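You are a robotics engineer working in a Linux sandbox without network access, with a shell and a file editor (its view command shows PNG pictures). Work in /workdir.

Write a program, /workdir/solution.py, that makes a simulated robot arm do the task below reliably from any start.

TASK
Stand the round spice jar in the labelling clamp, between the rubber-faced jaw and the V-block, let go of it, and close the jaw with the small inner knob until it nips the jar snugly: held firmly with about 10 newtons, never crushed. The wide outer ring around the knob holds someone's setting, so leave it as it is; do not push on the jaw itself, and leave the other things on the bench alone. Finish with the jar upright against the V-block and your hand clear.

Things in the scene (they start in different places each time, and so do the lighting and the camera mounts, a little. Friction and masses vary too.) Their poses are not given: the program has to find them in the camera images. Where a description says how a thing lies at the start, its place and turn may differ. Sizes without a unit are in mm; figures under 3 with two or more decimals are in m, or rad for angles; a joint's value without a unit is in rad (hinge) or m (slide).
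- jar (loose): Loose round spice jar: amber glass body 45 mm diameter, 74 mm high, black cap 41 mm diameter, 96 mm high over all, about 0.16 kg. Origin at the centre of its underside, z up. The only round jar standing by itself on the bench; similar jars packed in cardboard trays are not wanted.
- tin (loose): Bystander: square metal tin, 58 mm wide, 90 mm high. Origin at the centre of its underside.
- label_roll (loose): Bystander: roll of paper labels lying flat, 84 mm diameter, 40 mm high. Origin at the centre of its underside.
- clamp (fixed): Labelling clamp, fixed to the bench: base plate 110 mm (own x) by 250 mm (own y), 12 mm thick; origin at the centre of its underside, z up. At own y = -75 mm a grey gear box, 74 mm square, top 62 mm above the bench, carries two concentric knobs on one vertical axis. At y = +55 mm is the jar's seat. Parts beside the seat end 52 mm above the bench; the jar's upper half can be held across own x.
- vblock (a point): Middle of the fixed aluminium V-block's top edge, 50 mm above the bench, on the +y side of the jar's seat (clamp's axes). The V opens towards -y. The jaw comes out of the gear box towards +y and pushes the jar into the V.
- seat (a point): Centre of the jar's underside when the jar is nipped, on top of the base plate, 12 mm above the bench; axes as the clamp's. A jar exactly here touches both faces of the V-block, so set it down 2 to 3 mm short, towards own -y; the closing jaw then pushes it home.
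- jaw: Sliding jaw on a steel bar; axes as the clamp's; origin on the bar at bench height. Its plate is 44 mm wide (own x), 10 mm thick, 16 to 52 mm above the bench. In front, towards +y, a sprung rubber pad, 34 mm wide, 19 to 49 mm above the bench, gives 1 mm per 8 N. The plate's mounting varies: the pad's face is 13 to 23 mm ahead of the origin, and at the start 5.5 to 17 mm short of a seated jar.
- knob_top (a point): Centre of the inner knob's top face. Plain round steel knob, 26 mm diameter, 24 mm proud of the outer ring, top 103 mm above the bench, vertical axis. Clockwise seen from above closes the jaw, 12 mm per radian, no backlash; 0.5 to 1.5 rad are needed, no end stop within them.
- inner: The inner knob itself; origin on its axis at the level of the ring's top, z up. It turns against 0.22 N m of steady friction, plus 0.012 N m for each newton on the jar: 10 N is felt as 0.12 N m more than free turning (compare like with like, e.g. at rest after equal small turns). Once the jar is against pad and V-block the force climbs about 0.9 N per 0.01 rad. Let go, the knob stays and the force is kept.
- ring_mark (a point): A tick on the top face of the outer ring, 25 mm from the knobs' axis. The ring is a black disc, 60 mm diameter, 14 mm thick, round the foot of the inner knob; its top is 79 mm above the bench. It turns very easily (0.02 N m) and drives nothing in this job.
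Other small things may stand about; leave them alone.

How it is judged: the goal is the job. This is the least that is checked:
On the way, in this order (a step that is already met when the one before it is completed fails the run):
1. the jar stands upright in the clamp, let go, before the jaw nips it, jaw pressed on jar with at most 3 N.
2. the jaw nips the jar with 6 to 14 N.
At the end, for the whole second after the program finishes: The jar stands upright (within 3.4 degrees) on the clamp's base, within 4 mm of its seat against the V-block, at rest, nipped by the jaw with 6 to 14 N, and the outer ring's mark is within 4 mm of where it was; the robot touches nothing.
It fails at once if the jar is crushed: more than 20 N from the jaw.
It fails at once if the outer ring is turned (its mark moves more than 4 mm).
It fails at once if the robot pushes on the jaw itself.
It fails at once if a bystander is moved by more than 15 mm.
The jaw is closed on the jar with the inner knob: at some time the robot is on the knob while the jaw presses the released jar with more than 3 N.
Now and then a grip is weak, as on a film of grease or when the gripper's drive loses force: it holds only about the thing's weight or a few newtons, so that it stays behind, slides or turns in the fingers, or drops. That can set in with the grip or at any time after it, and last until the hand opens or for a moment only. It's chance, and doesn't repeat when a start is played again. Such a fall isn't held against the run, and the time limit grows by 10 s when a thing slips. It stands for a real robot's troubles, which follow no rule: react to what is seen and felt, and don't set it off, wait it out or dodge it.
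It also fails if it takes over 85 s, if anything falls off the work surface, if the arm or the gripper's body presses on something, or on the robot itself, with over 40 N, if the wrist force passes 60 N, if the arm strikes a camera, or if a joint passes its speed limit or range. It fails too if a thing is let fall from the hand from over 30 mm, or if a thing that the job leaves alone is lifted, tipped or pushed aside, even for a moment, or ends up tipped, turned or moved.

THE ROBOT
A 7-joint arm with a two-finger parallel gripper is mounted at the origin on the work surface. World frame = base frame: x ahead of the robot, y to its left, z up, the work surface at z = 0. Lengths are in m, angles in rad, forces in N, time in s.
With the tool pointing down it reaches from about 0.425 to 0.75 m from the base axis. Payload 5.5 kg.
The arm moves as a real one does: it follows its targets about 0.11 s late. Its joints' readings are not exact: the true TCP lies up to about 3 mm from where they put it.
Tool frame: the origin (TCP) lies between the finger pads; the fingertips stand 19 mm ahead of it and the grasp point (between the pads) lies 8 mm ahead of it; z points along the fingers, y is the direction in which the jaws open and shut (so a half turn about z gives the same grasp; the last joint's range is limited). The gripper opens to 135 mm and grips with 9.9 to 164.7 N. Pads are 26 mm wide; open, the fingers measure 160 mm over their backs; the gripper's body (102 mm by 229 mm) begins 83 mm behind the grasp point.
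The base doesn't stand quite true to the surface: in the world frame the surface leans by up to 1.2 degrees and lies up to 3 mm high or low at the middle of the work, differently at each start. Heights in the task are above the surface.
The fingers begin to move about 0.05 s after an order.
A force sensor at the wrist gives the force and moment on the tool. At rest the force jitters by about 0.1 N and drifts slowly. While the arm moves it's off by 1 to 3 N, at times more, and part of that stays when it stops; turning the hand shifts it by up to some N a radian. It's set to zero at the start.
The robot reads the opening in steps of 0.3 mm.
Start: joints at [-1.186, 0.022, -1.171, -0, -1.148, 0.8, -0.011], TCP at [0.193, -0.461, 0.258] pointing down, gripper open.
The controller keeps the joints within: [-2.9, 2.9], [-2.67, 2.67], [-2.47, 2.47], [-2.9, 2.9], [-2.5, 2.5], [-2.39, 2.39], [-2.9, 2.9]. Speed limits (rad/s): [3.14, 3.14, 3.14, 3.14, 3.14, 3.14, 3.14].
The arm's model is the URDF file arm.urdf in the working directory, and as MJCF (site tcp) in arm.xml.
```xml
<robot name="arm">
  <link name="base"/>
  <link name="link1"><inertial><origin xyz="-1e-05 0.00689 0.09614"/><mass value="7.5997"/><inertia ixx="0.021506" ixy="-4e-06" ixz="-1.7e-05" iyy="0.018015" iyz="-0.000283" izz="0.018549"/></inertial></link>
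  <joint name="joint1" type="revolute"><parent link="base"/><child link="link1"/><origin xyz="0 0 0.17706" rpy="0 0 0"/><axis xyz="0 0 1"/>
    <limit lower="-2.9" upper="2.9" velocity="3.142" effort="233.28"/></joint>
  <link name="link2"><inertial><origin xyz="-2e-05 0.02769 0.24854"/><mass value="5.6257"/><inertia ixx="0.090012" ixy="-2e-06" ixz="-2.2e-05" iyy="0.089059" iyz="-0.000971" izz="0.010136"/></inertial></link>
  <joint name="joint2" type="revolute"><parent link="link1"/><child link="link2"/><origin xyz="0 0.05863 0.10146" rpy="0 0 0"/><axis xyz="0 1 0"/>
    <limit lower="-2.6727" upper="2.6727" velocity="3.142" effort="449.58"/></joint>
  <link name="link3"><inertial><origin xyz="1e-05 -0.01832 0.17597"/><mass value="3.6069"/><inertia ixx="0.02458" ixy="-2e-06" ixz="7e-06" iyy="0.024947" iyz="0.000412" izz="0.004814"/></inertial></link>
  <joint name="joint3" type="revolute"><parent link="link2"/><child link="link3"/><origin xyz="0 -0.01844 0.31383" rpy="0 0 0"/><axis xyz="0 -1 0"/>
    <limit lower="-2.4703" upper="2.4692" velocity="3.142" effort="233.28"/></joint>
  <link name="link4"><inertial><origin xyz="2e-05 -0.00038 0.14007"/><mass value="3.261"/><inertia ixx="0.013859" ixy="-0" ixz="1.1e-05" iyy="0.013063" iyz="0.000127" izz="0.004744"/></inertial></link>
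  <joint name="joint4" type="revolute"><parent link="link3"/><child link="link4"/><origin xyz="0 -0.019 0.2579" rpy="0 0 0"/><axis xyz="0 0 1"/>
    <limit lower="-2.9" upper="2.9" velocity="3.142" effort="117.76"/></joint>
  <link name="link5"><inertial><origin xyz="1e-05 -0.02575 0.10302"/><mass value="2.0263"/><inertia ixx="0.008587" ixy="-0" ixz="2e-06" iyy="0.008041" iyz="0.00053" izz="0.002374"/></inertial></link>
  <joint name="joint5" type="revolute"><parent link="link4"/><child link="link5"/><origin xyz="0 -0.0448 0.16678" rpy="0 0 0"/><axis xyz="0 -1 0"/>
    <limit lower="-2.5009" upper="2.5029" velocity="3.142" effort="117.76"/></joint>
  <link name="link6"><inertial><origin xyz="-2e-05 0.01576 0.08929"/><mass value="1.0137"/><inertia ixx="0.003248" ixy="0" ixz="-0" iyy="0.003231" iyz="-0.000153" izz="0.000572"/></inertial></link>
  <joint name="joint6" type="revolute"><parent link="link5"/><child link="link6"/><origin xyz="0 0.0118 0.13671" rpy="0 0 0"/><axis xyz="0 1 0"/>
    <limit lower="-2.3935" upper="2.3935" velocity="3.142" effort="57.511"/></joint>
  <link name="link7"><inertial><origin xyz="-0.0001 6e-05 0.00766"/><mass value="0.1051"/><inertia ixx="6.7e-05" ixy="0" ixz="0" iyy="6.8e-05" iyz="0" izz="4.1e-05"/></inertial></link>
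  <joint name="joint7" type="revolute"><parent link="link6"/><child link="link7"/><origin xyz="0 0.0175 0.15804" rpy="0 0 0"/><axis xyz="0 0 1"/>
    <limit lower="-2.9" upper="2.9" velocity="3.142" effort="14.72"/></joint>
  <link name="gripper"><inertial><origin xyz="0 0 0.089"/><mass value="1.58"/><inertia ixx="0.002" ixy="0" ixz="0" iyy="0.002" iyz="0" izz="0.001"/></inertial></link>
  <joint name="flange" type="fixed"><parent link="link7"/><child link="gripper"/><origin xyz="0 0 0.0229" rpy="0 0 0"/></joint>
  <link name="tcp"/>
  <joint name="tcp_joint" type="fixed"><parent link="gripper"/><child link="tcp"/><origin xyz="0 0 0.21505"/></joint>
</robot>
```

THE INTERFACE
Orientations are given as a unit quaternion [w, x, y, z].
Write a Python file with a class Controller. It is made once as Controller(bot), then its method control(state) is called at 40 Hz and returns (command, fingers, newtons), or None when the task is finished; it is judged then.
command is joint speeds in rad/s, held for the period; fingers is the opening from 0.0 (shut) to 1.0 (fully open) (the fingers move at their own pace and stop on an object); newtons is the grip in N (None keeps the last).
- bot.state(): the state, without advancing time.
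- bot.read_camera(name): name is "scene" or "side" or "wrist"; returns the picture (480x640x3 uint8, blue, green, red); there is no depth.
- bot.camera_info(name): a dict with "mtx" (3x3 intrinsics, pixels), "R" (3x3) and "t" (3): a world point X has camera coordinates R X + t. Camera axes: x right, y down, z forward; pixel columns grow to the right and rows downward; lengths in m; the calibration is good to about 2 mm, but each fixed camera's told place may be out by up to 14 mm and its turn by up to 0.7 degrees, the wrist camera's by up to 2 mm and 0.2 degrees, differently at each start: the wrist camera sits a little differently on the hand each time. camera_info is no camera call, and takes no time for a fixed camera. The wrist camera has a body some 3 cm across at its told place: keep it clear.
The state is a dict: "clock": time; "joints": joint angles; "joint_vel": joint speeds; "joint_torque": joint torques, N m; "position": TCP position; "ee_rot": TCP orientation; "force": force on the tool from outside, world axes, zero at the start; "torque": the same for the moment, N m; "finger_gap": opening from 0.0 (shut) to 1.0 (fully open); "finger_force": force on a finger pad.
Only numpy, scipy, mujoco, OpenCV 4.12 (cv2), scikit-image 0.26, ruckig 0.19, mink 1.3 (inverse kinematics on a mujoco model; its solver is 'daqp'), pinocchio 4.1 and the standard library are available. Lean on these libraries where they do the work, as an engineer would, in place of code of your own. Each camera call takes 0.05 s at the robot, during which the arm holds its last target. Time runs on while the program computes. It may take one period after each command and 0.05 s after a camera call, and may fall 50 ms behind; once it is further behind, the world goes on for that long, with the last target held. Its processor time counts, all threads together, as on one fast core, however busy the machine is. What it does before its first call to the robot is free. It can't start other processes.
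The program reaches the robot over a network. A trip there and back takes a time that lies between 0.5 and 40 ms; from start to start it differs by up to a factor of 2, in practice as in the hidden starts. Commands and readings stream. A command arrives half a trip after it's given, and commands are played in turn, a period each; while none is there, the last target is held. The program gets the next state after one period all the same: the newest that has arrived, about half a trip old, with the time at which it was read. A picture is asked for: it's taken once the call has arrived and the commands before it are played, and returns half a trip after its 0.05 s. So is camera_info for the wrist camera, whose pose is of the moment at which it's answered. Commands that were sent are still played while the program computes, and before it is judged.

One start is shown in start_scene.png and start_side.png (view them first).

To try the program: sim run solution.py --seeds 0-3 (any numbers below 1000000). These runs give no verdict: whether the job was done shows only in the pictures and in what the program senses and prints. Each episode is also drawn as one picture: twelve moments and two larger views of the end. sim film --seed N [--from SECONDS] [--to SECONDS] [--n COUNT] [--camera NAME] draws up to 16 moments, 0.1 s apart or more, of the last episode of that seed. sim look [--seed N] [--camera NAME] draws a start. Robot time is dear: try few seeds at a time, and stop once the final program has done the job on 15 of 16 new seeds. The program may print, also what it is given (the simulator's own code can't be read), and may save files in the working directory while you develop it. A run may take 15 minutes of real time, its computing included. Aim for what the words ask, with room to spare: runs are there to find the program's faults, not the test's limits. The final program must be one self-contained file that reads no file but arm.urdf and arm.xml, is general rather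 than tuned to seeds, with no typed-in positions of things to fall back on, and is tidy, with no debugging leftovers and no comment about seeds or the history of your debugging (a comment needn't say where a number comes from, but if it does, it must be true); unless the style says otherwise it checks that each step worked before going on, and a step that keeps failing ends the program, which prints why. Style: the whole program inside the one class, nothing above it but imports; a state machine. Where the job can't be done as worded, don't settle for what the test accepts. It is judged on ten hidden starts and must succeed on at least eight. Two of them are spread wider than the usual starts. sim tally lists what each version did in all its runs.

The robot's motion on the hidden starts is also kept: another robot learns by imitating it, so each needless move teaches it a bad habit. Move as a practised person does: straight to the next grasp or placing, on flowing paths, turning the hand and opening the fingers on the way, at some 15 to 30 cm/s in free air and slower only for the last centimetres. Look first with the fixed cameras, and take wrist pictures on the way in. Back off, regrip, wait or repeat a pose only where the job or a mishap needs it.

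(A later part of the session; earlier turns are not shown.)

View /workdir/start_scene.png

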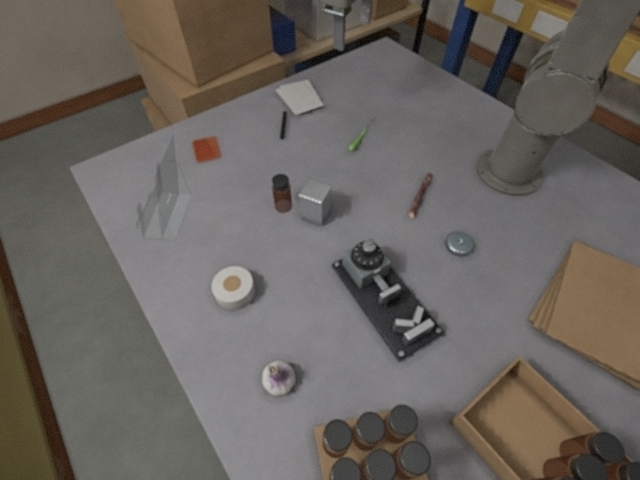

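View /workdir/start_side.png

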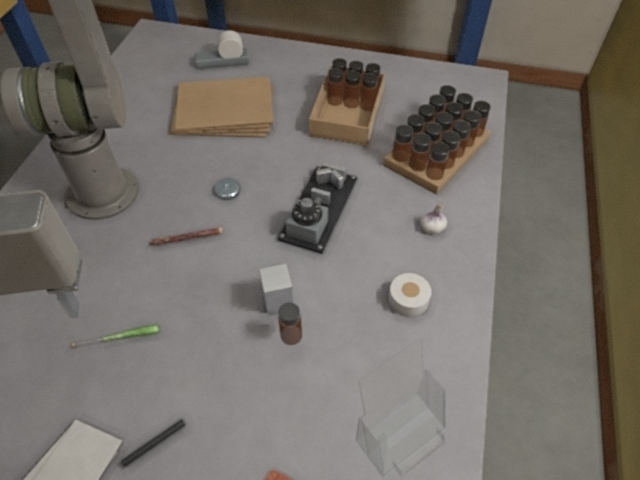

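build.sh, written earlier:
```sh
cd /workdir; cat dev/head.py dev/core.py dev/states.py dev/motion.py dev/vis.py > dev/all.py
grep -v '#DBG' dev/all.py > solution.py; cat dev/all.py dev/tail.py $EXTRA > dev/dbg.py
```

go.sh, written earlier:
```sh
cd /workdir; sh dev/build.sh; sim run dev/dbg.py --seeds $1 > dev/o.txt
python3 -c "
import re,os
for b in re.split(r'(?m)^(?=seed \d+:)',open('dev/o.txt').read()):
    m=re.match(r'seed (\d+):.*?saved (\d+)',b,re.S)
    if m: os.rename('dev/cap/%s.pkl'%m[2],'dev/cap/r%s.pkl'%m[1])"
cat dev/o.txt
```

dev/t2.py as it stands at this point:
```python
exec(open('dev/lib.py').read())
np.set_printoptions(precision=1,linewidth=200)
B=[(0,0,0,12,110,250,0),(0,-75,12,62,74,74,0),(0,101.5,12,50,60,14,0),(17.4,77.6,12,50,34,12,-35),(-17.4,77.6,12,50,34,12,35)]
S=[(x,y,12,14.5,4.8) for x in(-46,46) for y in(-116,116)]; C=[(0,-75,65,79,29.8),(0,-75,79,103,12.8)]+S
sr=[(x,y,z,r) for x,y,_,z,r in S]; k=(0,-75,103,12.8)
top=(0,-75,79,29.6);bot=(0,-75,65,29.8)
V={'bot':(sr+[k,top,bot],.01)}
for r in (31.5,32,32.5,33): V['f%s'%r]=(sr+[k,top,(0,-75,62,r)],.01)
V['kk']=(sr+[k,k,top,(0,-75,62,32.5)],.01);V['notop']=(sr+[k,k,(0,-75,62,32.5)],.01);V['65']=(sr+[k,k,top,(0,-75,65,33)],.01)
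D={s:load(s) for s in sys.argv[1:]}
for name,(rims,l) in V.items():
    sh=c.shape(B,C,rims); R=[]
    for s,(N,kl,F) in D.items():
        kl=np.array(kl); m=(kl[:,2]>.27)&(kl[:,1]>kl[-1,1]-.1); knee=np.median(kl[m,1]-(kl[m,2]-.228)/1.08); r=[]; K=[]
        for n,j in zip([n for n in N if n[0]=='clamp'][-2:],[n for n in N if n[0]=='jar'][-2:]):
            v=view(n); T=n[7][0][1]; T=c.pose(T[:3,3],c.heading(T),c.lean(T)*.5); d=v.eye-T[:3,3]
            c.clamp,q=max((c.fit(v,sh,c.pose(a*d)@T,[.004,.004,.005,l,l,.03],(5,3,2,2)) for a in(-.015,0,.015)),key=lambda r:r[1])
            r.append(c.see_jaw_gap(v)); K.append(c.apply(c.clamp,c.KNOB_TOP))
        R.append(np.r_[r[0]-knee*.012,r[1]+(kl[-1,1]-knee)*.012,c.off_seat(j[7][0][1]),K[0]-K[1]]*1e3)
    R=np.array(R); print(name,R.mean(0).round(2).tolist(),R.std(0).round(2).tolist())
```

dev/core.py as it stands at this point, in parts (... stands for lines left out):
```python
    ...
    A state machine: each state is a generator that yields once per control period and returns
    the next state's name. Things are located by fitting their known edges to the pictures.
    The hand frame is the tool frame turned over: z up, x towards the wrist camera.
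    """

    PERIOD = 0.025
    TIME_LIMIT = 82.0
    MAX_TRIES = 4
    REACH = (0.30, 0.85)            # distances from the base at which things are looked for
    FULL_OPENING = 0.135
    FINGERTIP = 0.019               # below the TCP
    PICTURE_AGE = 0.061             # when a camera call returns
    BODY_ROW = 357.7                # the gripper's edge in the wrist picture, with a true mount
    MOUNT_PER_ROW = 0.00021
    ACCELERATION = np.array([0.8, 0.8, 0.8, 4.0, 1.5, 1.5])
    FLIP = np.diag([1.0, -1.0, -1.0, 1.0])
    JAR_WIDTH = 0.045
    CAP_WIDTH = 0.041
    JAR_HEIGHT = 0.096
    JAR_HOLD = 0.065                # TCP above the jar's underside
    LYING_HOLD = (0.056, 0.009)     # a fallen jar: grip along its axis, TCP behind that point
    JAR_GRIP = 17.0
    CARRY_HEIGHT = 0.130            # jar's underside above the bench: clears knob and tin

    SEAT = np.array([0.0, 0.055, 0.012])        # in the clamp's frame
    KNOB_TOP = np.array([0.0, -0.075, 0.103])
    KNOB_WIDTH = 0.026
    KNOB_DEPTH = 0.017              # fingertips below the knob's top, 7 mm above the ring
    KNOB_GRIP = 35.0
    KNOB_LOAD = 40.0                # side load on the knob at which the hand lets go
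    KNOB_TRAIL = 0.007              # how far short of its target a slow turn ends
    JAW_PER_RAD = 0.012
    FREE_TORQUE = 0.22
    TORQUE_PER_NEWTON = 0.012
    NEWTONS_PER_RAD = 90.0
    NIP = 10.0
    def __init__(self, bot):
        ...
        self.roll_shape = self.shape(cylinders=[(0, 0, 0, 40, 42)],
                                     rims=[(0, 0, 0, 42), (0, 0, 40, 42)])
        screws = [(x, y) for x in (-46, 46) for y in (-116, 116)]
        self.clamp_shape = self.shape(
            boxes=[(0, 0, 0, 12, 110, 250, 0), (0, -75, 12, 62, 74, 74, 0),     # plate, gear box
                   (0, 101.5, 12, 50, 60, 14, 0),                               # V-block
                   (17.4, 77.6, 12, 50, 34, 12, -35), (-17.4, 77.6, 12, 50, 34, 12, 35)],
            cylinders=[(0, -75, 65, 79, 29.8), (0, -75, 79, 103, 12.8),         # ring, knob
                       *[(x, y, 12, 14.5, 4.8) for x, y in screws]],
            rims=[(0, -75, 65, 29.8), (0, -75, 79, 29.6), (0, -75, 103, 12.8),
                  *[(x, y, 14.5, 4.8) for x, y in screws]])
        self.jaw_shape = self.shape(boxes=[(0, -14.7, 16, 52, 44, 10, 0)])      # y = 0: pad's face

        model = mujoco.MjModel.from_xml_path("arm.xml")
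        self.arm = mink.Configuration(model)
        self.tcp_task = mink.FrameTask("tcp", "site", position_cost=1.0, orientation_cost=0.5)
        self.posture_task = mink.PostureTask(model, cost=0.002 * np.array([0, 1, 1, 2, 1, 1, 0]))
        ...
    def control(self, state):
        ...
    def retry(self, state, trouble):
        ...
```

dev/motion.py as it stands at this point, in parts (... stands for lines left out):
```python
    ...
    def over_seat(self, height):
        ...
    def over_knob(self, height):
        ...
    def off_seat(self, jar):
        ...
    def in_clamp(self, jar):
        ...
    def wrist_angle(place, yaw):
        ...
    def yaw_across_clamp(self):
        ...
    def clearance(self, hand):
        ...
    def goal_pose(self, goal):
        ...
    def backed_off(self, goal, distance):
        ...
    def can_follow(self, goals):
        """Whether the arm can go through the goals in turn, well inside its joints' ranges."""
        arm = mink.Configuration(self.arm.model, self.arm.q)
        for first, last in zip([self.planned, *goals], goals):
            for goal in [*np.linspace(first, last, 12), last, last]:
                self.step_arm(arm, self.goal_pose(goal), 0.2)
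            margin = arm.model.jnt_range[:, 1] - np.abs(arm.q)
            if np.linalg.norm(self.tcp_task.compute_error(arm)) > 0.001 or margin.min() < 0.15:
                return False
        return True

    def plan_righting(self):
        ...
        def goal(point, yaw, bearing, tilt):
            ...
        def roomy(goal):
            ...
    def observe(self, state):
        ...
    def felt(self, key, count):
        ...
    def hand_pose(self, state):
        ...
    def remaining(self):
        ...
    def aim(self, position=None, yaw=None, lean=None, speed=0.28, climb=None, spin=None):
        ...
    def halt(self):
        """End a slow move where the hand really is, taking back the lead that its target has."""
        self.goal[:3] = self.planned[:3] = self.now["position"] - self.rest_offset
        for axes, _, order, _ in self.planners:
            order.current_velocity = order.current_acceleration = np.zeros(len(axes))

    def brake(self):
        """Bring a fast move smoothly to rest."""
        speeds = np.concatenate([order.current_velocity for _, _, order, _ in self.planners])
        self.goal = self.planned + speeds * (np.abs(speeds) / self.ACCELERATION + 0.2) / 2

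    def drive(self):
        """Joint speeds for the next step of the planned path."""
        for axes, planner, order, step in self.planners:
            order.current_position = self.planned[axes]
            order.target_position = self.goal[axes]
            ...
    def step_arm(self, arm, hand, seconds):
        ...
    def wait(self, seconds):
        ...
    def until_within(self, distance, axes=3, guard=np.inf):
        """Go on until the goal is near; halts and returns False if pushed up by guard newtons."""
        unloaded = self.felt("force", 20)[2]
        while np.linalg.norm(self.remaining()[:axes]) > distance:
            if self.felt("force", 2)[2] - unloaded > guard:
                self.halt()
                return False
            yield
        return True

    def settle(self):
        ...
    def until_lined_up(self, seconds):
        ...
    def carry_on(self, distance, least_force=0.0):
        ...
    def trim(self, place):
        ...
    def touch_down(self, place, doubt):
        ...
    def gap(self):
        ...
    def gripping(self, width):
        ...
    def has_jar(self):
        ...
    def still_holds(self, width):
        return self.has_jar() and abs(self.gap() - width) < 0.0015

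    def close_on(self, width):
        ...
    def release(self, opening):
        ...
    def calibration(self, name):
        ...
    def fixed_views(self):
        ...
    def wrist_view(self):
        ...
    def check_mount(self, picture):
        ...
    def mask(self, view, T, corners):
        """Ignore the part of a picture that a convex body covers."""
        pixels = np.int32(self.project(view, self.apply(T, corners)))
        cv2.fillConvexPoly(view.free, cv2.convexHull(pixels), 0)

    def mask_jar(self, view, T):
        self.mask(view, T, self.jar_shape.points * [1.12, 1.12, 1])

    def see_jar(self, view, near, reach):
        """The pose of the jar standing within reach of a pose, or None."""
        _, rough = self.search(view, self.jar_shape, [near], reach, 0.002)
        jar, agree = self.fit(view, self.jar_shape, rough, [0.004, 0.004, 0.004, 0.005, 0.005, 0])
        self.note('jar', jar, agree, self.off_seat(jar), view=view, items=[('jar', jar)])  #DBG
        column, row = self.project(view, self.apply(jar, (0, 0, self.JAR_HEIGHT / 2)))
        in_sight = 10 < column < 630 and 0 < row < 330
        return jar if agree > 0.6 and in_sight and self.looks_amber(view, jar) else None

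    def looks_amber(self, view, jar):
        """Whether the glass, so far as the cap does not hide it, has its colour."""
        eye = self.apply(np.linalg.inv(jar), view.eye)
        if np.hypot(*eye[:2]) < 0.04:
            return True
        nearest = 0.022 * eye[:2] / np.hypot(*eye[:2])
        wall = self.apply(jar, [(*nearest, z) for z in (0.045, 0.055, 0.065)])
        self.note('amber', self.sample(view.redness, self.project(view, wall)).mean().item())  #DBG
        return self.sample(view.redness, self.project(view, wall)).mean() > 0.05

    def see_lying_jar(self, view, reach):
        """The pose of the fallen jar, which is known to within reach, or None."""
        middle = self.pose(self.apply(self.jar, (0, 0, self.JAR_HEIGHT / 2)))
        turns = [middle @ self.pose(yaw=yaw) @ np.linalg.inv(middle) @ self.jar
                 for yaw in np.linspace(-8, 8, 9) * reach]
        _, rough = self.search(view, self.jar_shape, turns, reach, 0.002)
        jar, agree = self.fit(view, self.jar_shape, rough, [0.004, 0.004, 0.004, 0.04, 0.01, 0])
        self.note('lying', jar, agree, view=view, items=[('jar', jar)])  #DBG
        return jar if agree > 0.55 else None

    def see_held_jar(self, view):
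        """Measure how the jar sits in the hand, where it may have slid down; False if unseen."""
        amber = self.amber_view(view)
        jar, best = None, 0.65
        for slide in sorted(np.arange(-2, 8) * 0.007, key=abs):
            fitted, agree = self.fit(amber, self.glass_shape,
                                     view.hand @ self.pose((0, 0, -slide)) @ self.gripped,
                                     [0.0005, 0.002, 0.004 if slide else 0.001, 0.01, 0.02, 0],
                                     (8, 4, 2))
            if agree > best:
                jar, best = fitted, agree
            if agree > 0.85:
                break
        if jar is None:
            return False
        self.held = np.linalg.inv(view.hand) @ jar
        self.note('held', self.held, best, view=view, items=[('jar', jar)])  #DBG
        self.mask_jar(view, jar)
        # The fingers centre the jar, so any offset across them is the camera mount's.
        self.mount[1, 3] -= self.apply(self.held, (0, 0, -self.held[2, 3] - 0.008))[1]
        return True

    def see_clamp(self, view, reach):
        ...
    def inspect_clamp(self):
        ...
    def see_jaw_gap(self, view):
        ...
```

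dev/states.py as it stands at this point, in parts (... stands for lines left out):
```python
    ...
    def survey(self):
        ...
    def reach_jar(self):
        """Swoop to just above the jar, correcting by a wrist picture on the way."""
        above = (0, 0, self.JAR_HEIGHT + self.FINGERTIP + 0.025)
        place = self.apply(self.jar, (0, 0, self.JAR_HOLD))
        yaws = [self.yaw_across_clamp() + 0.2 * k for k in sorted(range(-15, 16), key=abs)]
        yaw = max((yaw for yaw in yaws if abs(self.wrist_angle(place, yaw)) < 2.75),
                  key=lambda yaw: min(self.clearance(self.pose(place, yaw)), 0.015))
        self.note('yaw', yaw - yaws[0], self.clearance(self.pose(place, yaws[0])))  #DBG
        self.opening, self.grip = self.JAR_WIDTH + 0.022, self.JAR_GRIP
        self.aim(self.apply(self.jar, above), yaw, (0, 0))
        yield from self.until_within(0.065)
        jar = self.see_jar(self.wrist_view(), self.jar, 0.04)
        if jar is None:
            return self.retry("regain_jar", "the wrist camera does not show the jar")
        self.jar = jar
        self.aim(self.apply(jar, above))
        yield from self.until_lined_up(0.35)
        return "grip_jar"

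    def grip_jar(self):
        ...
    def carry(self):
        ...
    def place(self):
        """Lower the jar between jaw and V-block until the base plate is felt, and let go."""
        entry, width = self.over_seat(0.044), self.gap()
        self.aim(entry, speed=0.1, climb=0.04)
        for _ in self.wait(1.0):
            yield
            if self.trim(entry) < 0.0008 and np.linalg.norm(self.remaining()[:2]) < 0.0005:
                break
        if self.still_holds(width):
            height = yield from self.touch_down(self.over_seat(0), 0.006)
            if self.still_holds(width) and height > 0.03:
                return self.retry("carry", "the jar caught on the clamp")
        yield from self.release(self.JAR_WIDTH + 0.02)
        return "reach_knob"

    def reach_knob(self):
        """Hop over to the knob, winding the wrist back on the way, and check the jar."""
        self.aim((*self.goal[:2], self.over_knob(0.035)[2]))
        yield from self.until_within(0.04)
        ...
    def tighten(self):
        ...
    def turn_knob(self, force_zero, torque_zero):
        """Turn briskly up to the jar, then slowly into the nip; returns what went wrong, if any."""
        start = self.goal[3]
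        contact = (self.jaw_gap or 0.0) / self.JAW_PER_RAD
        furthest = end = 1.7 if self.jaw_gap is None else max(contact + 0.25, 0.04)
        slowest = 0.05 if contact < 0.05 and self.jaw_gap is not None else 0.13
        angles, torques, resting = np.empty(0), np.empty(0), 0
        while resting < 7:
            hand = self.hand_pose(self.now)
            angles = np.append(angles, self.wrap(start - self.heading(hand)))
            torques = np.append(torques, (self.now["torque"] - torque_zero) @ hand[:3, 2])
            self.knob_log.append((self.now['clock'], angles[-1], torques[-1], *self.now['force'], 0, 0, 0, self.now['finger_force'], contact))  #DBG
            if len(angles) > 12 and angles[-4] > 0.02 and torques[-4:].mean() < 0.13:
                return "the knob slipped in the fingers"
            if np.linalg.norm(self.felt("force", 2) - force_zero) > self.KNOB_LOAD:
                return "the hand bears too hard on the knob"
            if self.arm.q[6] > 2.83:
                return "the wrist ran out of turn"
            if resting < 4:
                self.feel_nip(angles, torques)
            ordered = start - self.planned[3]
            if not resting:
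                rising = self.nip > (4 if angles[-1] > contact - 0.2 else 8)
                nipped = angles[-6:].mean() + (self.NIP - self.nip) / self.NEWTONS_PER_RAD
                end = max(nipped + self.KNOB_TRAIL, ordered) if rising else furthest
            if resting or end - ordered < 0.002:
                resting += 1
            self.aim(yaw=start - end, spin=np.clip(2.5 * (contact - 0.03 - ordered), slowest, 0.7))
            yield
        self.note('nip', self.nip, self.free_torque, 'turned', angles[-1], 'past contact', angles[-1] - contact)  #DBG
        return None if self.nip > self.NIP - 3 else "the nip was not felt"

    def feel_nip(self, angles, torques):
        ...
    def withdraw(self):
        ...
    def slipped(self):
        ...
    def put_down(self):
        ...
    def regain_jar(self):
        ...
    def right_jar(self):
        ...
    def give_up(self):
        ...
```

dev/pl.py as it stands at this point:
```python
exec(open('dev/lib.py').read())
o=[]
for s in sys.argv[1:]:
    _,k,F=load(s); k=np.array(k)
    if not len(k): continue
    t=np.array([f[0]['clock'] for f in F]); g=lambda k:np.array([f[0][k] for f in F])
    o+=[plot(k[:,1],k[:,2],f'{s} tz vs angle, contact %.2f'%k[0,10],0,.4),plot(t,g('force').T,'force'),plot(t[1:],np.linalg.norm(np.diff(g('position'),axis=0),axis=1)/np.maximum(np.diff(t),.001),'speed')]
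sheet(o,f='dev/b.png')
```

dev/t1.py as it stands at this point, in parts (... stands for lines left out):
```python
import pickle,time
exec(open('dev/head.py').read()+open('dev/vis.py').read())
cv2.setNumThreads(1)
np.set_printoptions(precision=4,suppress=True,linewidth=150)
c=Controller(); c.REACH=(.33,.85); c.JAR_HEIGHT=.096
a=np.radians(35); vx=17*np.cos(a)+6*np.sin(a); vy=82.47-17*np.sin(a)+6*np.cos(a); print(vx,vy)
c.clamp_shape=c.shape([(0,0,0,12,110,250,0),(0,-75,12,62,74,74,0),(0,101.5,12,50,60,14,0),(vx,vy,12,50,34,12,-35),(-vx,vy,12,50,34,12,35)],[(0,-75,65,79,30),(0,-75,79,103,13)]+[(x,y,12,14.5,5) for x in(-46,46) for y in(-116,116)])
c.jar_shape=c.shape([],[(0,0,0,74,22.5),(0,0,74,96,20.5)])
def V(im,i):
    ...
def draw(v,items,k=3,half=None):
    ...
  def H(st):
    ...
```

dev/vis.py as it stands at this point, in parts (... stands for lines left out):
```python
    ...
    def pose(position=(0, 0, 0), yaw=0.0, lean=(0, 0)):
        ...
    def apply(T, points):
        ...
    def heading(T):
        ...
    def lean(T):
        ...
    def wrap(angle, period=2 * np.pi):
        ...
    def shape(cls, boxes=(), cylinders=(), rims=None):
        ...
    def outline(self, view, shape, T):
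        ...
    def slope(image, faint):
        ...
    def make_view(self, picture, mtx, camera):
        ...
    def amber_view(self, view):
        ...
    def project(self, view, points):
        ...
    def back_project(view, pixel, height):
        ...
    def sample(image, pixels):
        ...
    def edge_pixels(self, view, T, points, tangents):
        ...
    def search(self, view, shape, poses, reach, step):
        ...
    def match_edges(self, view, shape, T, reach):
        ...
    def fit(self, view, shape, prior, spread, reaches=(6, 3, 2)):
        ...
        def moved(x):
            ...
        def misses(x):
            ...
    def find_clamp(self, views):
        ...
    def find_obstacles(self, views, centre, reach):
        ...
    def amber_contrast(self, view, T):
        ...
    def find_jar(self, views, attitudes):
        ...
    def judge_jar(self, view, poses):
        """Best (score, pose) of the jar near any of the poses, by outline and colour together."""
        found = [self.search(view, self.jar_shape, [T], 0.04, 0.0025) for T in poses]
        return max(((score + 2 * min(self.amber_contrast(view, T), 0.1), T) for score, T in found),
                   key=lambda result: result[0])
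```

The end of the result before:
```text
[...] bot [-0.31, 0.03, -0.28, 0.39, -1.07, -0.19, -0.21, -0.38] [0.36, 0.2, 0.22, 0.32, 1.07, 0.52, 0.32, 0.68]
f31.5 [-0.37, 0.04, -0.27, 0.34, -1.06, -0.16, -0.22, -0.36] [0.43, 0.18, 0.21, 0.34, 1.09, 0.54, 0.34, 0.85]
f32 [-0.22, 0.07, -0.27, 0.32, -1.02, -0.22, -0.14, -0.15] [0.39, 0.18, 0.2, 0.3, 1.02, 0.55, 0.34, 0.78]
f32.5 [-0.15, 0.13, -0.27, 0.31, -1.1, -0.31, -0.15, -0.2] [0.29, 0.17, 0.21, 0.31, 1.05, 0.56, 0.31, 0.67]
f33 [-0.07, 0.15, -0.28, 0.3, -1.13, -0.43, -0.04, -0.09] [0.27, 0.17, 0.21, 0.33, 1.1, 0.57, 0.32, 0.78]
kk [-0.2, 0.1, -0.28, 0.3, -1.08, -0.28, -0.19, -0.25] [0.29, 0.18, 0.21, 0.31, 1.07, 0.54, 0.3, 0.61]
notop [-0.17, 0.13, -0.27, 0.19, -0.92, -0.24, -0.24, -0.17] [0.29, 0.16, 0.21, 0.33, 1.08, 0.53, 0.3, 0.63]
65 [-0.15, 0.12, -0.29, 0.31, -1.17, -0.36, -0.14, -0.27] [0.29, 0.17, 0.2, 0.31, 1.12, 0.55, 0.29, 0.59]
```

```bash
cd /workdir; python3 - <<'E'
exec(open('dev/ed.py').read())
between('dev/t2.py',"for r in (31.5","D={","V['34']=(sr+[k,top,(0,-75,62,34)],.01);V['34b']=(sr+[k,top,bot,(0,-75,62,34)],.01);V['34n']=(sr+[k,(0,-75,62,34)],.01)\n")
sub('dev/t2.py',"C=[","C=[(0,-75,62,64.5,34),")
f='dev/core.py'
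between(f,"            cylinders=[(0, -75, 65","                  *[(x, y, 14.5",'''            cylinders=[(0, -75, 62, 64.5, 34), (0, -75, 65, 79, 29.8),          # flange, ring
                       (0, -75, 79, 103, 12.8),                                 # knob
                       *[(x, y, 12, 14.5, 4.8) for x, y in screws]],
            rims=[(0, -75, 62, 34), (0, -75, 79, 29.6), (0, -75, 103, 12.8),
''')
sub(f,"MAX_TRIES = 4","MAX_TRIES = 6"); sub(f,"KNOB_GRIP = 35.0","KNOB_GRIP = 38.0")
f='dev/motion.py'
between(f,"        speeds = np.concatenate([order","    def drive",'''        for axes, _, order, _ in self.planners:
            stop = ruckig.InputParameter(len(axes))
            stop.control_interface = ruckig.ControlInterface.Velocity
            stop.synchronization = ruckig.Synchronization.No
            stop.current_position = self.planned[axes]
            stop.current_velocity = order.current_velocity
            stop.max_acceleration, stop.max_jerk = order.max_acceleration, order.max_jerk
            path = ruckig.Trajectory(len(axes))
            ruckig.Ruckig(len(axes)).calculate(stop, path)
            order.current_acceleration = np.zeros(len(axes))
            self.goal[axes] = path.at_time(path.duration)[0]

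''')
sub(f,"        return self.has_jar() and abs(self.gap() - width) < 0.0015","        return self.has_jar() and abs(self.gap() - width) < 0.0015 and self.now[\"finger_force\"] > 1")
f='dev/states.py'
between(f,"        for _ in self.wait(1.0):\n            yield\n            if self.trim","        yield from self.release(self.JAR_WIDTH + 0.02)",'''        for _ in self.wait(1.0):
            yield
            lined_up = self.trim(entry) < 0.0008 and np.linalg.norm(self.remaining()[:2]) < 0.0005
            if lined_up or not self.still_holds(width):
                break
        height = yield from self.touch_down(self.over_seat(0), 0.006)
        if not self.still_holds(width):
            print(f"{self.now['clock']:.1f} s: the jar slipped as it was lowered.")
            yield from self.wait(0.3)
            if self.has_jar() and self.see_held_jar(self.wrist_view()):
                if self.goal[2] > self.over_seat(0)[2] + 0.005:
                    yield from self.touch_down(self.over_seat(0), 0.006)
        elif height > 0.03:
            return self.retry("carry", "the jar caught on the clamp")
''')
sub(f,"max(contact + 0.25, 0.04)","max(contact, 0) + 0.3"); sub(f,"slowest = 0.05 if","slowest = 0.06 if")
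E
sh dev/build.sh; python3 dev/t2.py 0 1 2 3 4 5 6 7 8 9 11 12 13 15
echo "{(.616,-.251):('place',0.1,.4,.047,0),(.556,-.4):('carry',1.7,.3,.046,0),(.564,-.122):('carry',0.05,.8,.0455,0),(.46,-.11):('carry',1.1,.3,.046,0)}" > dev/when
EXTRA=dev/inject.py sh dev/go.sh 13,16,17,19 | grep -v -e amber -e drawn -e ' clamp <' -e 'mount' -e pinch | uniq
```

```text
bot [-0.31, 0.03, -0.28, 0.39, -1.07, -0.19, -0.21, -0.38] [0.36, 0.2, 0.22, 0.32, 1.07, 0.52, 0.32, 0.68]
34 [-0.33, -0.04, -0.3, 0.44, -1.08, -0.12, -0.18, -0.37] [0.31, 0.2, 0.22, 0.33, 0.98, 0.55, 0.3, 0.56]
34b [-0.31, -0.05, -0.27, 0.46, -1.0, -0.12, -0.17, -0.31] [0.32, 0.22, 0.21, 0.33, 0.98, 0.53, 0.3, 0.61]
34n [-0.4, -0.07, -0.22, 0.39, -0.63, -0.04, -0.24, -0.19] [0.36, 0.29, 0.25, 0.46, 0.98, 0.52, 0.33, 0.86]
seed 13: ran (15.17 s, 0.5 s of it while the program computed)
  peaks (forces smoothed over 0.04 s; joint_speed as a share of its limit): {'wrist_N': 32.32, 'joint_speed': 0.41}
  printed:
    ('place', 0.1, 0.4, 0.047, 0)
    0.51 state reach_jar
    0.51 yaw 0.0 0.0933
    2.29 jar <[ 625.7 -252.2    0.5] y0.000 l[ 0.005 -0.002]> 0.9732 [ 0.1309 -0.4278 -0.0115]
    2.44 state grip_jar
    2.93 jar <[ 627.3 -250.9    0.3] y0.000 l[0.004 0.006]> 0.9273 [ 0.1322 -0.4261 -0.0117]
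    3.68 state carry
    5.83 held <[  0.2  -0.2 -65.7] y0.000 l[ 0.008 -0.01 ]> 1.0
    5.83 jaw 0.0111 1.0
    6.53 held <[  0.3   0.5 -65.7] y0.000 l[ 0.01  -0.011]> 1.0
    6.53 state place
    6.66 touch [ 2.1689 -2.7266 56.2926] [ 0.3158  0.3835 -1.3369]
    6.7 s: the jar slipped as it was lowered.
    7.02 held <[   0.4    2.6 -113.4] y0.000 l[0.01 0.01]> 0.8182
    7.02 touch [ 0.2431 -1.5421  7.8039] [0.6164 0.5147 0.4105]
    7.17 state reach_knob
    8.28 jaw 0.0104 1.0
    8.28 jar <[604.  188.8  15. ] y-0.224 l[0.013 0.011]> 0.9174 [ 0.0009 -0.004   0.0012]
    8.82 state tighten
    12.80 nip 9.6706 0.2134 turned 1.0286 past contact 0.1619
    12.95 state withdraw
    13.79 jaw -0.0016 1.0
    13.79 jar <[604.3 192.3  14.7] y-0.221 l[0.015 0.004]> 0.7909 [-0.0003  0.0004 -0.0001]
    Done: the jar is on its seat, nipped with about 9.7 N.
    saved 1799218134114589117
seed 16: ran (19.69 s, 0.47 s of it while the program computed)
  peaks (forces smoothed over 0.04 s; joint_speed as a share of its limit): {'wrist_N': 14.17, 'joint_speed': 0.42}
  printed:
    ('carry', 1.7, 0.3, 0.046, 0)
    0.56 state reach_jar
    0.56 yaw 0.0 0.195
    2.00 jar <[ 552.  -405.3    4.6] y0.000 l[-0.003 -0.002]> 0.9464 [-0.0174 -0.5419 -0.0074]
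    2.25 state grip_jar
    2.77 jar <[ 551.2 -404.6    6. ] y-0.000 l[-0.005 -0.001]> 0.9196 [-0.0183 -0.5414 -0.006 ]
    3.44 state carry
    3.92 state slipped
    4.5 s: the jar slipped out of the fingers; trying again.
    4.54 state regain_jar
    4.81 jar <[ 551.1 -404.6    3.8] y0.000 l[-0.002 -0.001]> 0.9643 [-0.0184 -0.5414 -0.0082]
    4.81 state reach_jar
    4.81 yaw 0.0 0.1988
    4.87 jar <[ 551.1 -404.6    4.6] y-0.000 l[-0.004 -0.001]> 0.9643 [-0.0184 -0.5413 -0.0074]
    4.89 state grip_jar
    5.61 jar <[ 550.9 -404.5    6.4] y-0.000 l[-0.006 -0.001]> 0.9196 [-0.0186 -0.5413 -0.0056]
    6.26 state carry
    8.72 held <[  0.2   0.7 -65.1] y0.000 l[ 0.001 -0.001]> 1.0
    8.72 jaw 0.0139 1.0
    9.42 held <[  0.2  -0.  -65.1] y0.000 l[0. 0.]> 0.9722
    9.42 state place
    10.64 touch [ 0.3505 -0.2406  1.2842] [-0.6608  0.3759  1.8663]
    10.79 state reach_knob
    12.23 jaw 0.0132 1.0
    12.23 jar <[639.2 126.6  14.9] y-0.144 l[-0.001  0.001]> 0.9083 [ 0.0008 -0.0033  0.001 ]
    12.78 state tighten
    17.33 nip 10.2532 0.2172 turned 1.2647 past contact 0.1643
    17.48 state withdraw
    18.32 jaw -0.0015 1.0
    18.32 jar <[639.5 130.1  13.9] y-0.144 l[-0.003 -0.   ]> 0.8596 [-0.0001  0.0001 -0.0001]
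    Done: the jar is on its seat, nipped with about 10.3 N.
    saved 1799218150596013196
seed 17: ran (17.76 s, 0.47 s of it while the program computed)
  peaks (forces smoothed over 0.04 s; joint_speed as a share of its limit): {'wrist_N': 11.33, 'joint_speed': 0.49}
  printed:
    ('carry', 0.05, 0.8, 0.0455, 0)
    0.56 state reach_jar
    0.56 yaw 0.0 0.06
    2.42 jar <[ 564.9 -120.4    1. ] y0.000 l[ 0.011 -0.007]> 0.9455 [ 0.0695 -0.273  -0.011 ]
    2.49 state grip_jar
    3.00 jar <[ 566.  -118.2    3. ] y0.000 l[ 0.012 -0.006]> 0.9286 [ 0.0703 -0.2707 -0.009 ]
    3.75 state carry
    3.90 state slipped
    4.33 held <[  0.8   0.  -73.2] y0.000 l[-0.005 -0.02 ]> 1.0
    4.3 s: the jar is badly held; trying again.
    4.33 state put_down
    4.48 state grip_jar
    4.54 jar <[ 566.  -118.5   -0.1] y0.000 l[ 0.013 -0.006]> 0.9184 [ 0.0704 -0.271  -0.0121]
    5.34 state carry
    6.88 held <[  0.7   0.3 -67. ] y0.000 l[-0.001 -0.026]> 1.0
    6.88 jaw 0.0153 1.0
    7.53 held <[  0.7  -0.1 -67. ] y-0.000 l[-0.001 -0.026]> 1.0
    7.53 state place
    8.98 touch [ 0.1797 -0.672  -1.2567] [-0.0775  0.0959  3.1493]
    9.13 state reach_knob
    10.67 jaw 0.015 1.0
    10.67 jar <[532.9 158.8  20.1] y-0.130 l[ 0.023 -0.006]> 0.8273 [ 0.001  -0.0032  0.0024]
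    11.22 state tighten
    15.42 nip 9.2791 0.2337 turned 1.3647 past contact 0.1166
    15.57 state withdraw
    16.40 jaw -0.0015 1.0
    16.40 jar <[533.1 163.   16.7] y-0.127 l[ 0.025 -0.011]> 0.8571 [-0.0002  0.0007 -0.0011]
    Done: the jar is on its seat, nipped with about 9.3 N.
    saved 1799218137012061434
seed 19: ran (43.46 s, 4.0 s of it while the program computed)
  peaks (forces smoothed over 0.04 s; joint_speed as a share of its limit): {'wrist_N': 30.34, 'joint_speed': 0.63}
  printed:
    ('carry', 1.1, 0.3, 0.046, 0)
    0.52 state reach_jar
    0.52 yaw 0.0 0.06
    2.18 jar <[ 464.6 -106.    -7.3] y0.000 l[ 0.001 -0.005]> 0.6604 [-0.0897 -0.2854 -0.0193]
    2.28 state grip_jar
    2.73 jar <[ 461.6 -107.6   -3.2] y0.000 l[ 0.005 -0.008]> 0.8571 [-0.0918 -0.288  -0.0152]
    3.62 state carry
    4.83 state slipped
    5.4 s: the jar slipped out of the fingers; trying again.
    5.38 state regain_jar
    5.64 jar <[481.6 -77.6   0. ] y0.000 l[-0.  0.]> 0.0 [-0.0845 -0.2527 -0.012 ]
    5.64 jar <[643.6 112.7  14.9] y-0.384 l[-0.002  0.003]> 0.5189 [-0.0056 -0.0155  0.0029]
    6.47 lost <[383.3  69.2  22.5] y-0.698 l[1.01  1.203]> [(0.44, [0.81, -0.08]), (0.58, [0.43, 0.04])]
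    9.93 state right_jar
    11.99 lying <[375.3  63.9  16.5] y-0.544 l[0.808 1.335]> 0.6466
    13.07 lying <[375.7  63.6  16.4] y-0.555 l[0.815 1.317]> 0.6552
    18.45 touch [-0.2387 -0.3805  1.7778] [0.1782 1.0698 2.6418]
    20.50 state reach_jar
    20.50 yaw 0.0 0.0401
    20.56 jar <[421.5  38.1  -0.1] y0.000 l[-0.001 -0.002]> 0.6754 [-0.1836 -0.1678 -0.0121]
    21.38 state grip_jar
    21.84 jar <[421.   40.2   2.7] y-0.000 l[-0.003  0.001]> 0.6126 [-0.1848 -0.1662 -0.0093]
    22.72 state carry
    24.13 held <[ -1.    1.2 -50.1] y-0.000 l[0.002 0.01 ]> 0.7778
    24.13 jaw 0.0105 0.6
    24.93 held <[ -1.    0.3 -50. ] y0.000 l[0.    0.002]> 0.6667
    24.93 jaw -0.003 0.0
    24.93 state place
    25.54 touch [ 0.3221 -0.5517 45.3156] [-5.1164 -9.0537 26.9229]
    25.5 s: the jar caught on the clamp; trying again.
    25.54 state carry
    25.88 state slipped
    26.4 s: the jar is badly held; trying again.
    26.45 state put_down
    29.75 touch [0.0413 0.9545 6.4359] [ 1.4658  0.4102 12.6034]
    29.90 state grip_jar
    29.97 jar <[425.2  46.1  -1.4] y-0.000 l[0.002 0.005]> 0.5217 [-0.182  -0.165  -0.0102]
    30.0 s: the jar is not between the fingers; trying again.
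    29.97 state regain_jar
    30.78 jar <[428.7  58.1   5.9] y0.000 l[-0.  0.]> 0.6727 [-0.1835 -0.1525 -0.0031]
    30.78 state reach_jar
    30.78 yaw 0.0 0.0509
    30.84 jar <[428.7  58.2   6.7] y-0.000 l[-0.001  0.001]> 0.7455 [-0.1834 -0.1524 -0.0024]
    30.94 state grip_jar
    31.35 jar <[428.4  57.9   2.5] y-0.000 l[-0.003  0.005]> 0.6429 [-0.1836 -0.1528 -0.0066]
    32.12 state carry
    33.53 held <[ -1.   -0.4 -48.7] y-0.000 l[0.001 0.007]> 0.7037
    33.53 jaw 0.0102 0.8
    34.33 held <[ -0.9   0.3 -48.4] y-0.000 l[-0.     0.002]> 0.6538
    34.33 state place
    35.05 touch [ 0.0617 -0.0159 21.5809] [-2.0944  0.4553 14.035 ]
    35.20 state reach_knob
    36.56 jaw 0.0067 0.95
    36.56 jar <[659.7 124.1  20.4] y-0.408 l[ 0.022 -0.01 ]> 0.6863 [ 0.0015 -0.0006  0.006 ]
    37.11 state tighten
    41.08 nip 9.5671 0.2205 turned 0.7542 past contact 0.1931
    41.23 state withdraw
    42.07 jaw -0.002 0.9
    42.07 jar <[660.9 123.9  15.8] y-0.406 l[ 0.023 -0.013]> 0.6239 [ 0.0022 -0.0013  0.0005]
    Done: the jar is on its seat, nipped with about 9.6 N.
    saved 1799218167243198532
4 run
```

```bash
cd /workdir; python3 - <<'E'
exec(open('dev/lib.py').read())
N=load(19)[0]; L=[N[0]]+[n for n in N if n[0] in('lost','lying')]+[n for n in N if 21.5<n[1]<22 or 24.8<n[1]<25 and n[0]=='held']+[N[-1]]
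sheet([draw(view(n),n[7],f'{n[0]} {n[1]}') for n in L])
F=load(13)[2]; f=[np.linalg.norm(x[0]['force']) for x in F]; print(F[np.argmax(f)][0]['clock'],max(f))
E
```

View /workdir/dev/a.png

```text
9.125 41.43050183670286
```

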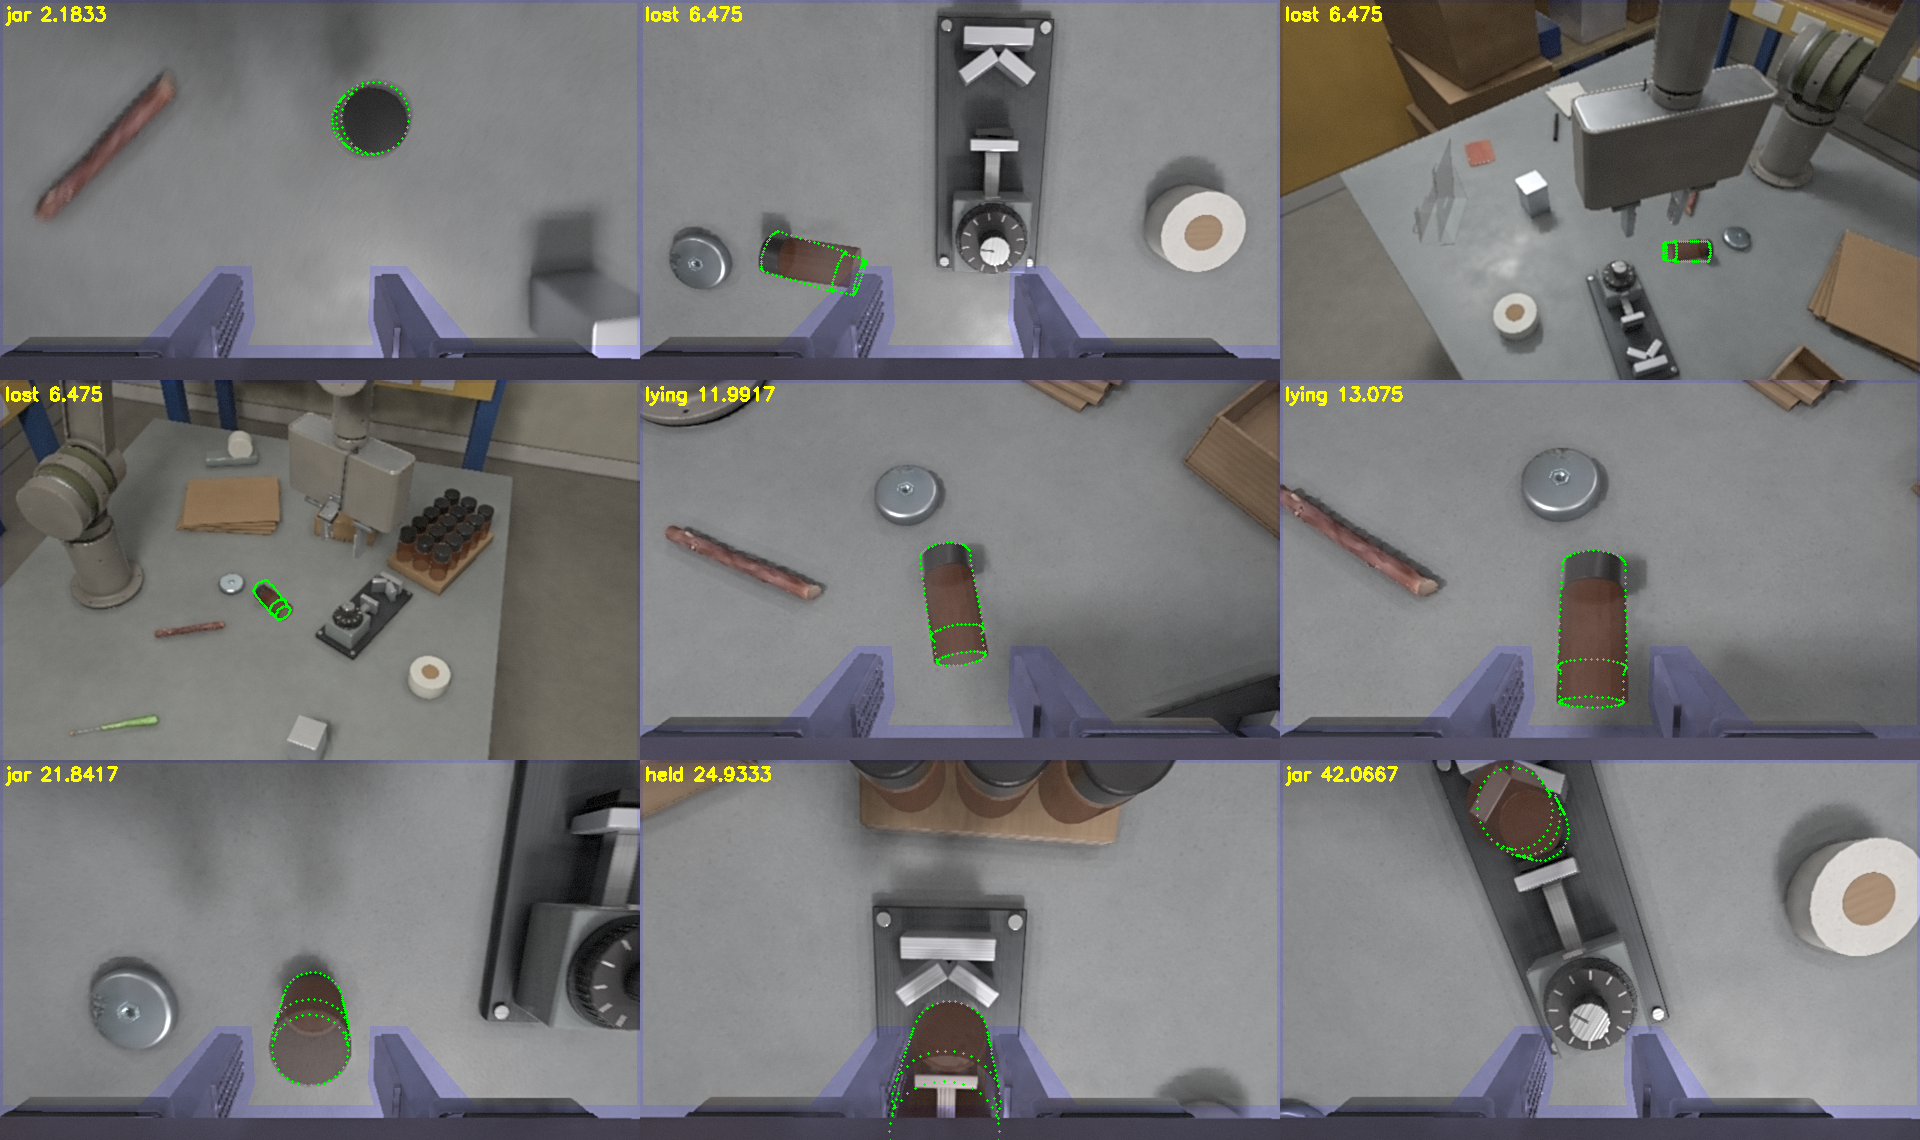

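```bash
cd /workdir; python3 - <<'E'
exec(open('dev/ed.py').read())
f='dev/motion.py'
between(f,"    def looks_amber","    def see_lying_jar",'''    def has_jar_colours(self, view, jar):
        """Whether a standing jar's top is not amber, and its wall, unless hidden by the cap, is."""
        eye = self.apply(np.linalg.inv(jar), view.eye)
        nearest = 0.022 * eye[:2] / np.hypot(*eye[:2])
        wall = self.redness(view, jar, [(*nearest, z) for z in (0.045, 0.055, 0.065)])
        top = self.redness(view, jar, [(*nearest * k, self.JAR_HEIGHT) for k in (0.2, 0.4, 0.6)])
        self.note('amber', wall, top, np.hypot(*eye[:2]))  #DBG
        return top < 0.09 and (wall > top + 0.03 or np.hypot(*eye[:2]) < 0.05)

    def redness(self, view, T, points):
        return float(self.sample(view.redness, self.project(view, self.apply(T, points))).mean())

    def cap_end_first(self, view, jar):
        """A lying jar's pose, turned end for end if the amber is where the cap should be."""
        foot, cap = (self.redness(view, jar, [(0, 0, z), (0, 0, z + 0.005)]) for z in (0.004, 0.087))
        if cap > foot:
            return jar @ self.pose((0, 0, self.JAR_HEIGHT), lean=(np.pi, 0))
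        return jar

''')
sub(f,"self.looks_amber(","self.has_jar_colours(")
sub(f,"        jar, agree = self.fit(view, self.jar_shape, rough, [0.004, 0.004, 0.004, 0.04, 0.01, 0])","        jar, agree = self.fit(view, self.jar_shape, self.cap_end_first(view, rough),\n                              [0.004, 0.004, 0.004, 0.04, 0.01, 0])")
sub(f,"return jar if agree > 0.55 else None","return jar if agree > 0.6 else None")
sub(f,"def see_jar(self, view, near, reach):","def see_jar(self, view, near, reach, least=0.6):"); sub(f,"agree > 0.6 and in_sight","agree > least and in_sight")
between(f,"        # The fingers centre the jar","        return True\n\n    def see_clamp",'''        if abs(self.held[2, 3] + self.JAR_HOLD) < 0.015 and self.now["finger_force"] > 0.75 * self.grip:
            # Firm fingers centre the jar, so any offset across them is the camera mount's.
            self.mount[1, 3] -= self.apply(self.held, (0, 0, -self.held[2, 3] - 0.008))[1]
''')
sub('dev/states.py',"self.see_jar(self.wrist_view(), self.jar, 0.04)","self.see_jar(self.wrist_view(), self.jar, 0.04, least=0.45)")
f='dev/vis.py'
between(f,"        return max(((score + 2",None,'''        found = [(score, T if T[2, 2] > 0.9 else self.cap_end_first(view, T)) for score, T in found]
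        return max(((score + 2 * min(self.amber_contrast(view, T), 0.1), T) for score, T in found),
                   key=lambda result: result[0])
''')
E
sh dev/build.sh; python3 - <<'E'
exec(open('dev/lib.py').read())
for s in [*range(18),19]:
    L=[]; c.note=lambda *a,**k:L.append('%.2f/%.2f'%a[1:3]+('o' if a[3]<.05 else ''))
    for n in load(s)[0]:
        if n[0]=='jar' and not c.has_jar_colours(view(n),n[7][0][1]): L[-1]+='!'
    print(s,*L)
E
echo "{(.556,-.4):('carry',1.7,.3,.046,0),(.46,-.11):('carry',1.1,.3,.046,0),(.618,-.26):('carry',1.45,.3,.046,0)}" > dev/when
EXTRA=dev/inject.py sh dev/go.sh 16,18,19 | grep -v -e amber -e drawn -e ' clamp <' -e 'mount' -e pinch -e jaw -e state| uniq
```

```text
0 0.14/0.03 0.11/0.03 0.20/0.02 0.17/0.02
1 0.17/-0.00 0.18/-0.00 0.11/-0.01o 0.16/-0.01
2 0.18/0.01 0.19/0.01 0.18/0.01 0.18/0.01
3 0.10/0.01 0.14/0.01 0.15/0.01o 0.22/0.01
4 0.14/0.02 0.08/0.02 0.23/0.02 0.20/0.02
5 0.10/0.00 0.10/0.00 0.16/0.00 0.12/0.00
6 0.17/0.01 0.11/0.02 0.22/0.01o 0.20/0.02
7 0.09/-0.00 0.13/0.00 0.13/-0.00 0.13/0.00 0.13/0.00 0.13/0.00 0.13/0.00 0.13/0.00 0.15/0.00o 0.17/0.00
8 0.13/0.02 0.09/0.03 0.24/0.02o 0.21/0.02
9 0.11/0.00 0.12/0.00 0.13/0.00o 0.07/-0.00
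10 0.18/0.01 0.19/0.01 0.19/0.02 0.16/0.01o 0.15/0.01 0.15/0.01o
11 0.13/0.02o 0.11/0.02 0.25/0.02 0.23/0.02
12 0.12/0.02 0.11/0.03 0.23/0.03 0.25/0.03
13 0.10/0.02 0.11/0.02 0.11/0.02 0.09/0.02
14 0.07/-0.00 0.08/-0.00 0.08/0.00 0.08/0.00 0.08/0.00 0.08/0.00 0.08/-0.00 0.20/-0.00o 0.21/-0.00 0.21/-0.00
15 0.06/0.02 0.06/0.02 0.15/0.02o 0.14/0.02
16 0.08/0.02 0.09/0.03 0.09/0.02 0.09/0.02 0.09/0.02 0.25/0.03 0.27/0.03
17 0.13/0.01 0.13/0.01 0.12/0.01 0.16/0.01 0.11/0.01
19 0.06/0.02o 0.09/0.02 0.04/0.05! -0.00/-0.00o 0.24/0.09! 0.24/0.13! 0.23/0.15! 0.22/0.18! 0.21/0.19! 0.24/0.15! 0.25/0.25! 0.21/0.26!
seed 16: ran (11.89 s, 3.75 s of it while the program computed)
  peaks (forces smoothed over 0.04 s; joint_speed as a share of its limit): {'wrist_N': 4.01, 'joint_speed': 0.27}
  printed:
    ('carry', 1.7, 0.3, 0.046, 0)
    0.56 yaw 0.0 0.195
    2.00 jar <[ 552.  -405.3    4.6] y0.000 l[-0.003 -0.002]> 0.9464 [-0.0174 -0.5419 -0.0074]
    2.77 jar <[ 551.2 -404.6    6. ] y-0.000 l[-0.005 -0.001]> 0.9196 [-0.0183 -0.5414 -0.006 ]
    5.9 s: the jar slipped out of the fingers; trying again.
    6.13 jar <[ 521.2 -434.6    0. ] y0.000 l[-0.  0.]> 0.0 [-0.0438 -0.5753 -0.012 ]
    6.13 jar <[631.2 100.6  11.6] y-0.140 l[0. 0.]> 0.5368 [-0.0094 -0.03   -0.0004]
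    6.97 lost <[ 564.4 -148.    22.5] y3.142 l[-0.    -1.571]> [(0.52, [0.53, -0.13]), (0.53, [0.54, -0.15])]
    Giving up: the jar lies where the hand cannot take it safely.
    saved 1799218266367291518
seed 18: ran (10.87 s, 2.58 s of it while the program computed)
  peaks (forces smoothed over 0.04 s; joint_speed as a share of its limit): {'wrist_N': 3.48, 'joint_speed': 0.31}
  printed:
    ('carry', 1.45, 0.3, 0.046, 0)
    0.55 yaw 0.0 0.0456
    2.33 jar <[ 620.2 -273.7   -1.1] y0.000 l[-0.    -0.006]> 0.7411 [ 0.1179 -0.405  -0.0131]
    2.97 jar <[ 619.9 -272.6    2.5] y0.000 l[ 0.001 -0.013]> 0.9554 [ 0.1172 -0.4041 -0.0095]
    6.0 s: the jar slipped out of the fingers; trying again.
    6.28 jar <[ 589.9 -302.6    0. ] y0.000 l[-0.  0.]> 0.0 [ 0.1006 -0.4431 -0.012 ]
    6.28 jar <[689.4 117.2   9.8] y-0.384 l[ 0. -0.]> 0.5 [ 0.0356 -0.0167 -0.0022]
    7.12 lost <[ 653.7 -127.9   22.5] y-0.349 l[0.537 1.476]> [(0.49, [0.82, -0.12]), (0.63, [0.7, -0.14])]
    Giving up: the jar lies where the hand cannot take it safely.
    saved 1799218266688296617
seed 19: ran (33.47 s, 3.74 s of it while the program computed)
  peaks (forces smoothed over 0.04 s; joint_speed as a share of its limit): {'wrist_N': 19.43, 'joint_speed': 0.47}
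  printed:
    ('carry', 1.1, 0.3, 0.046, 0)
    0.51 yaw 0.0 0.06
    2.17 jar <[ 464.2 -106.2   -7.5] y0.000 l[ 0.    -0.002]> 0.6792 [-0.0899 -0.2857 -0.0195]
    2.72 jar <[ 461.6 -107.5   -3. ] y0.000 l[ 0.004 -0.007]> 0.8571 [-0.0918 -0.2879 -0.015 ]
    5.3 s: the jar slipped out of the fingers; trying again.
    5.61 jar <[482.5 -79.4  -0.3] y0.000 l[-0.  0.]> 0.0431 [-0.083  -0.254  -0.0123]
    5.61 jar <[643.4 117.1  15.3] y-0.384 l[-0.001 -0.002]> 0.5514 [-0.0075 -0.0115  0.0033]
    6.44 lost <[503.9  -8.3  22.5] y2.793 l[-0.537 -1.476]> [(0.68, [0.47, 0.02]), (0.69, [0.47, -0.0])]
    12.05 lying <[503.3 -13.2  17.3] y2.700 l[-0.671 -1.42 ]> 0.9655
    13.18 lying <[502.8 -13.7  17.9] y2.699 l[-0.673 -1.42 ]> 0.9569
    18.58 touch [-1.2295  2.0183  2.8687] [-0.2622 -2.4409  5.9946]
    20.96 yaw 0.0 0.0324
    21.02 jar <[447.7  13.4  -0.9] y0.000 l[ 0.002 -0.003]> 0.9455 [-0.15   -0.181  -0.0129]
    21.55 jar <[447.5  13.2  -2.7] y0.000 l[ 0.006 -0.007]> 0.875 [-0.1502 -0.1812 -0.0147]
    23.69 held <[  0.1   0.9 -65.6] y-0.000 l[-0.005 -0.022]> 0.9714
    24.38 held <[  0.2   0.1 -65.7] y-0.000 l[-0.002 -0.024]> 1.0
    25.56 touch [0.5169 0.2282 0.8296] [-1.6325  0.0817  7.1523]
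    27.05 jar <[657.8 124.1  13.6] y-0.401 l[ 0.019 -0.013]> 0.7596 [ 0.0007 -0.0017 -0.0014]
    31.10 nip 8.8925 0.2282 turned 0.7289 past contact 0.1369
    32.09 jar <[659.3 126.1  16.3] y-0.404 l[ 0.021 -0.015]> 0.8727 [-0.0001  0.0001  0.0008]
    Done: the jar is on its seat, nipped with about 8.9 N.
    saved 1799218283155552975
3 run
```

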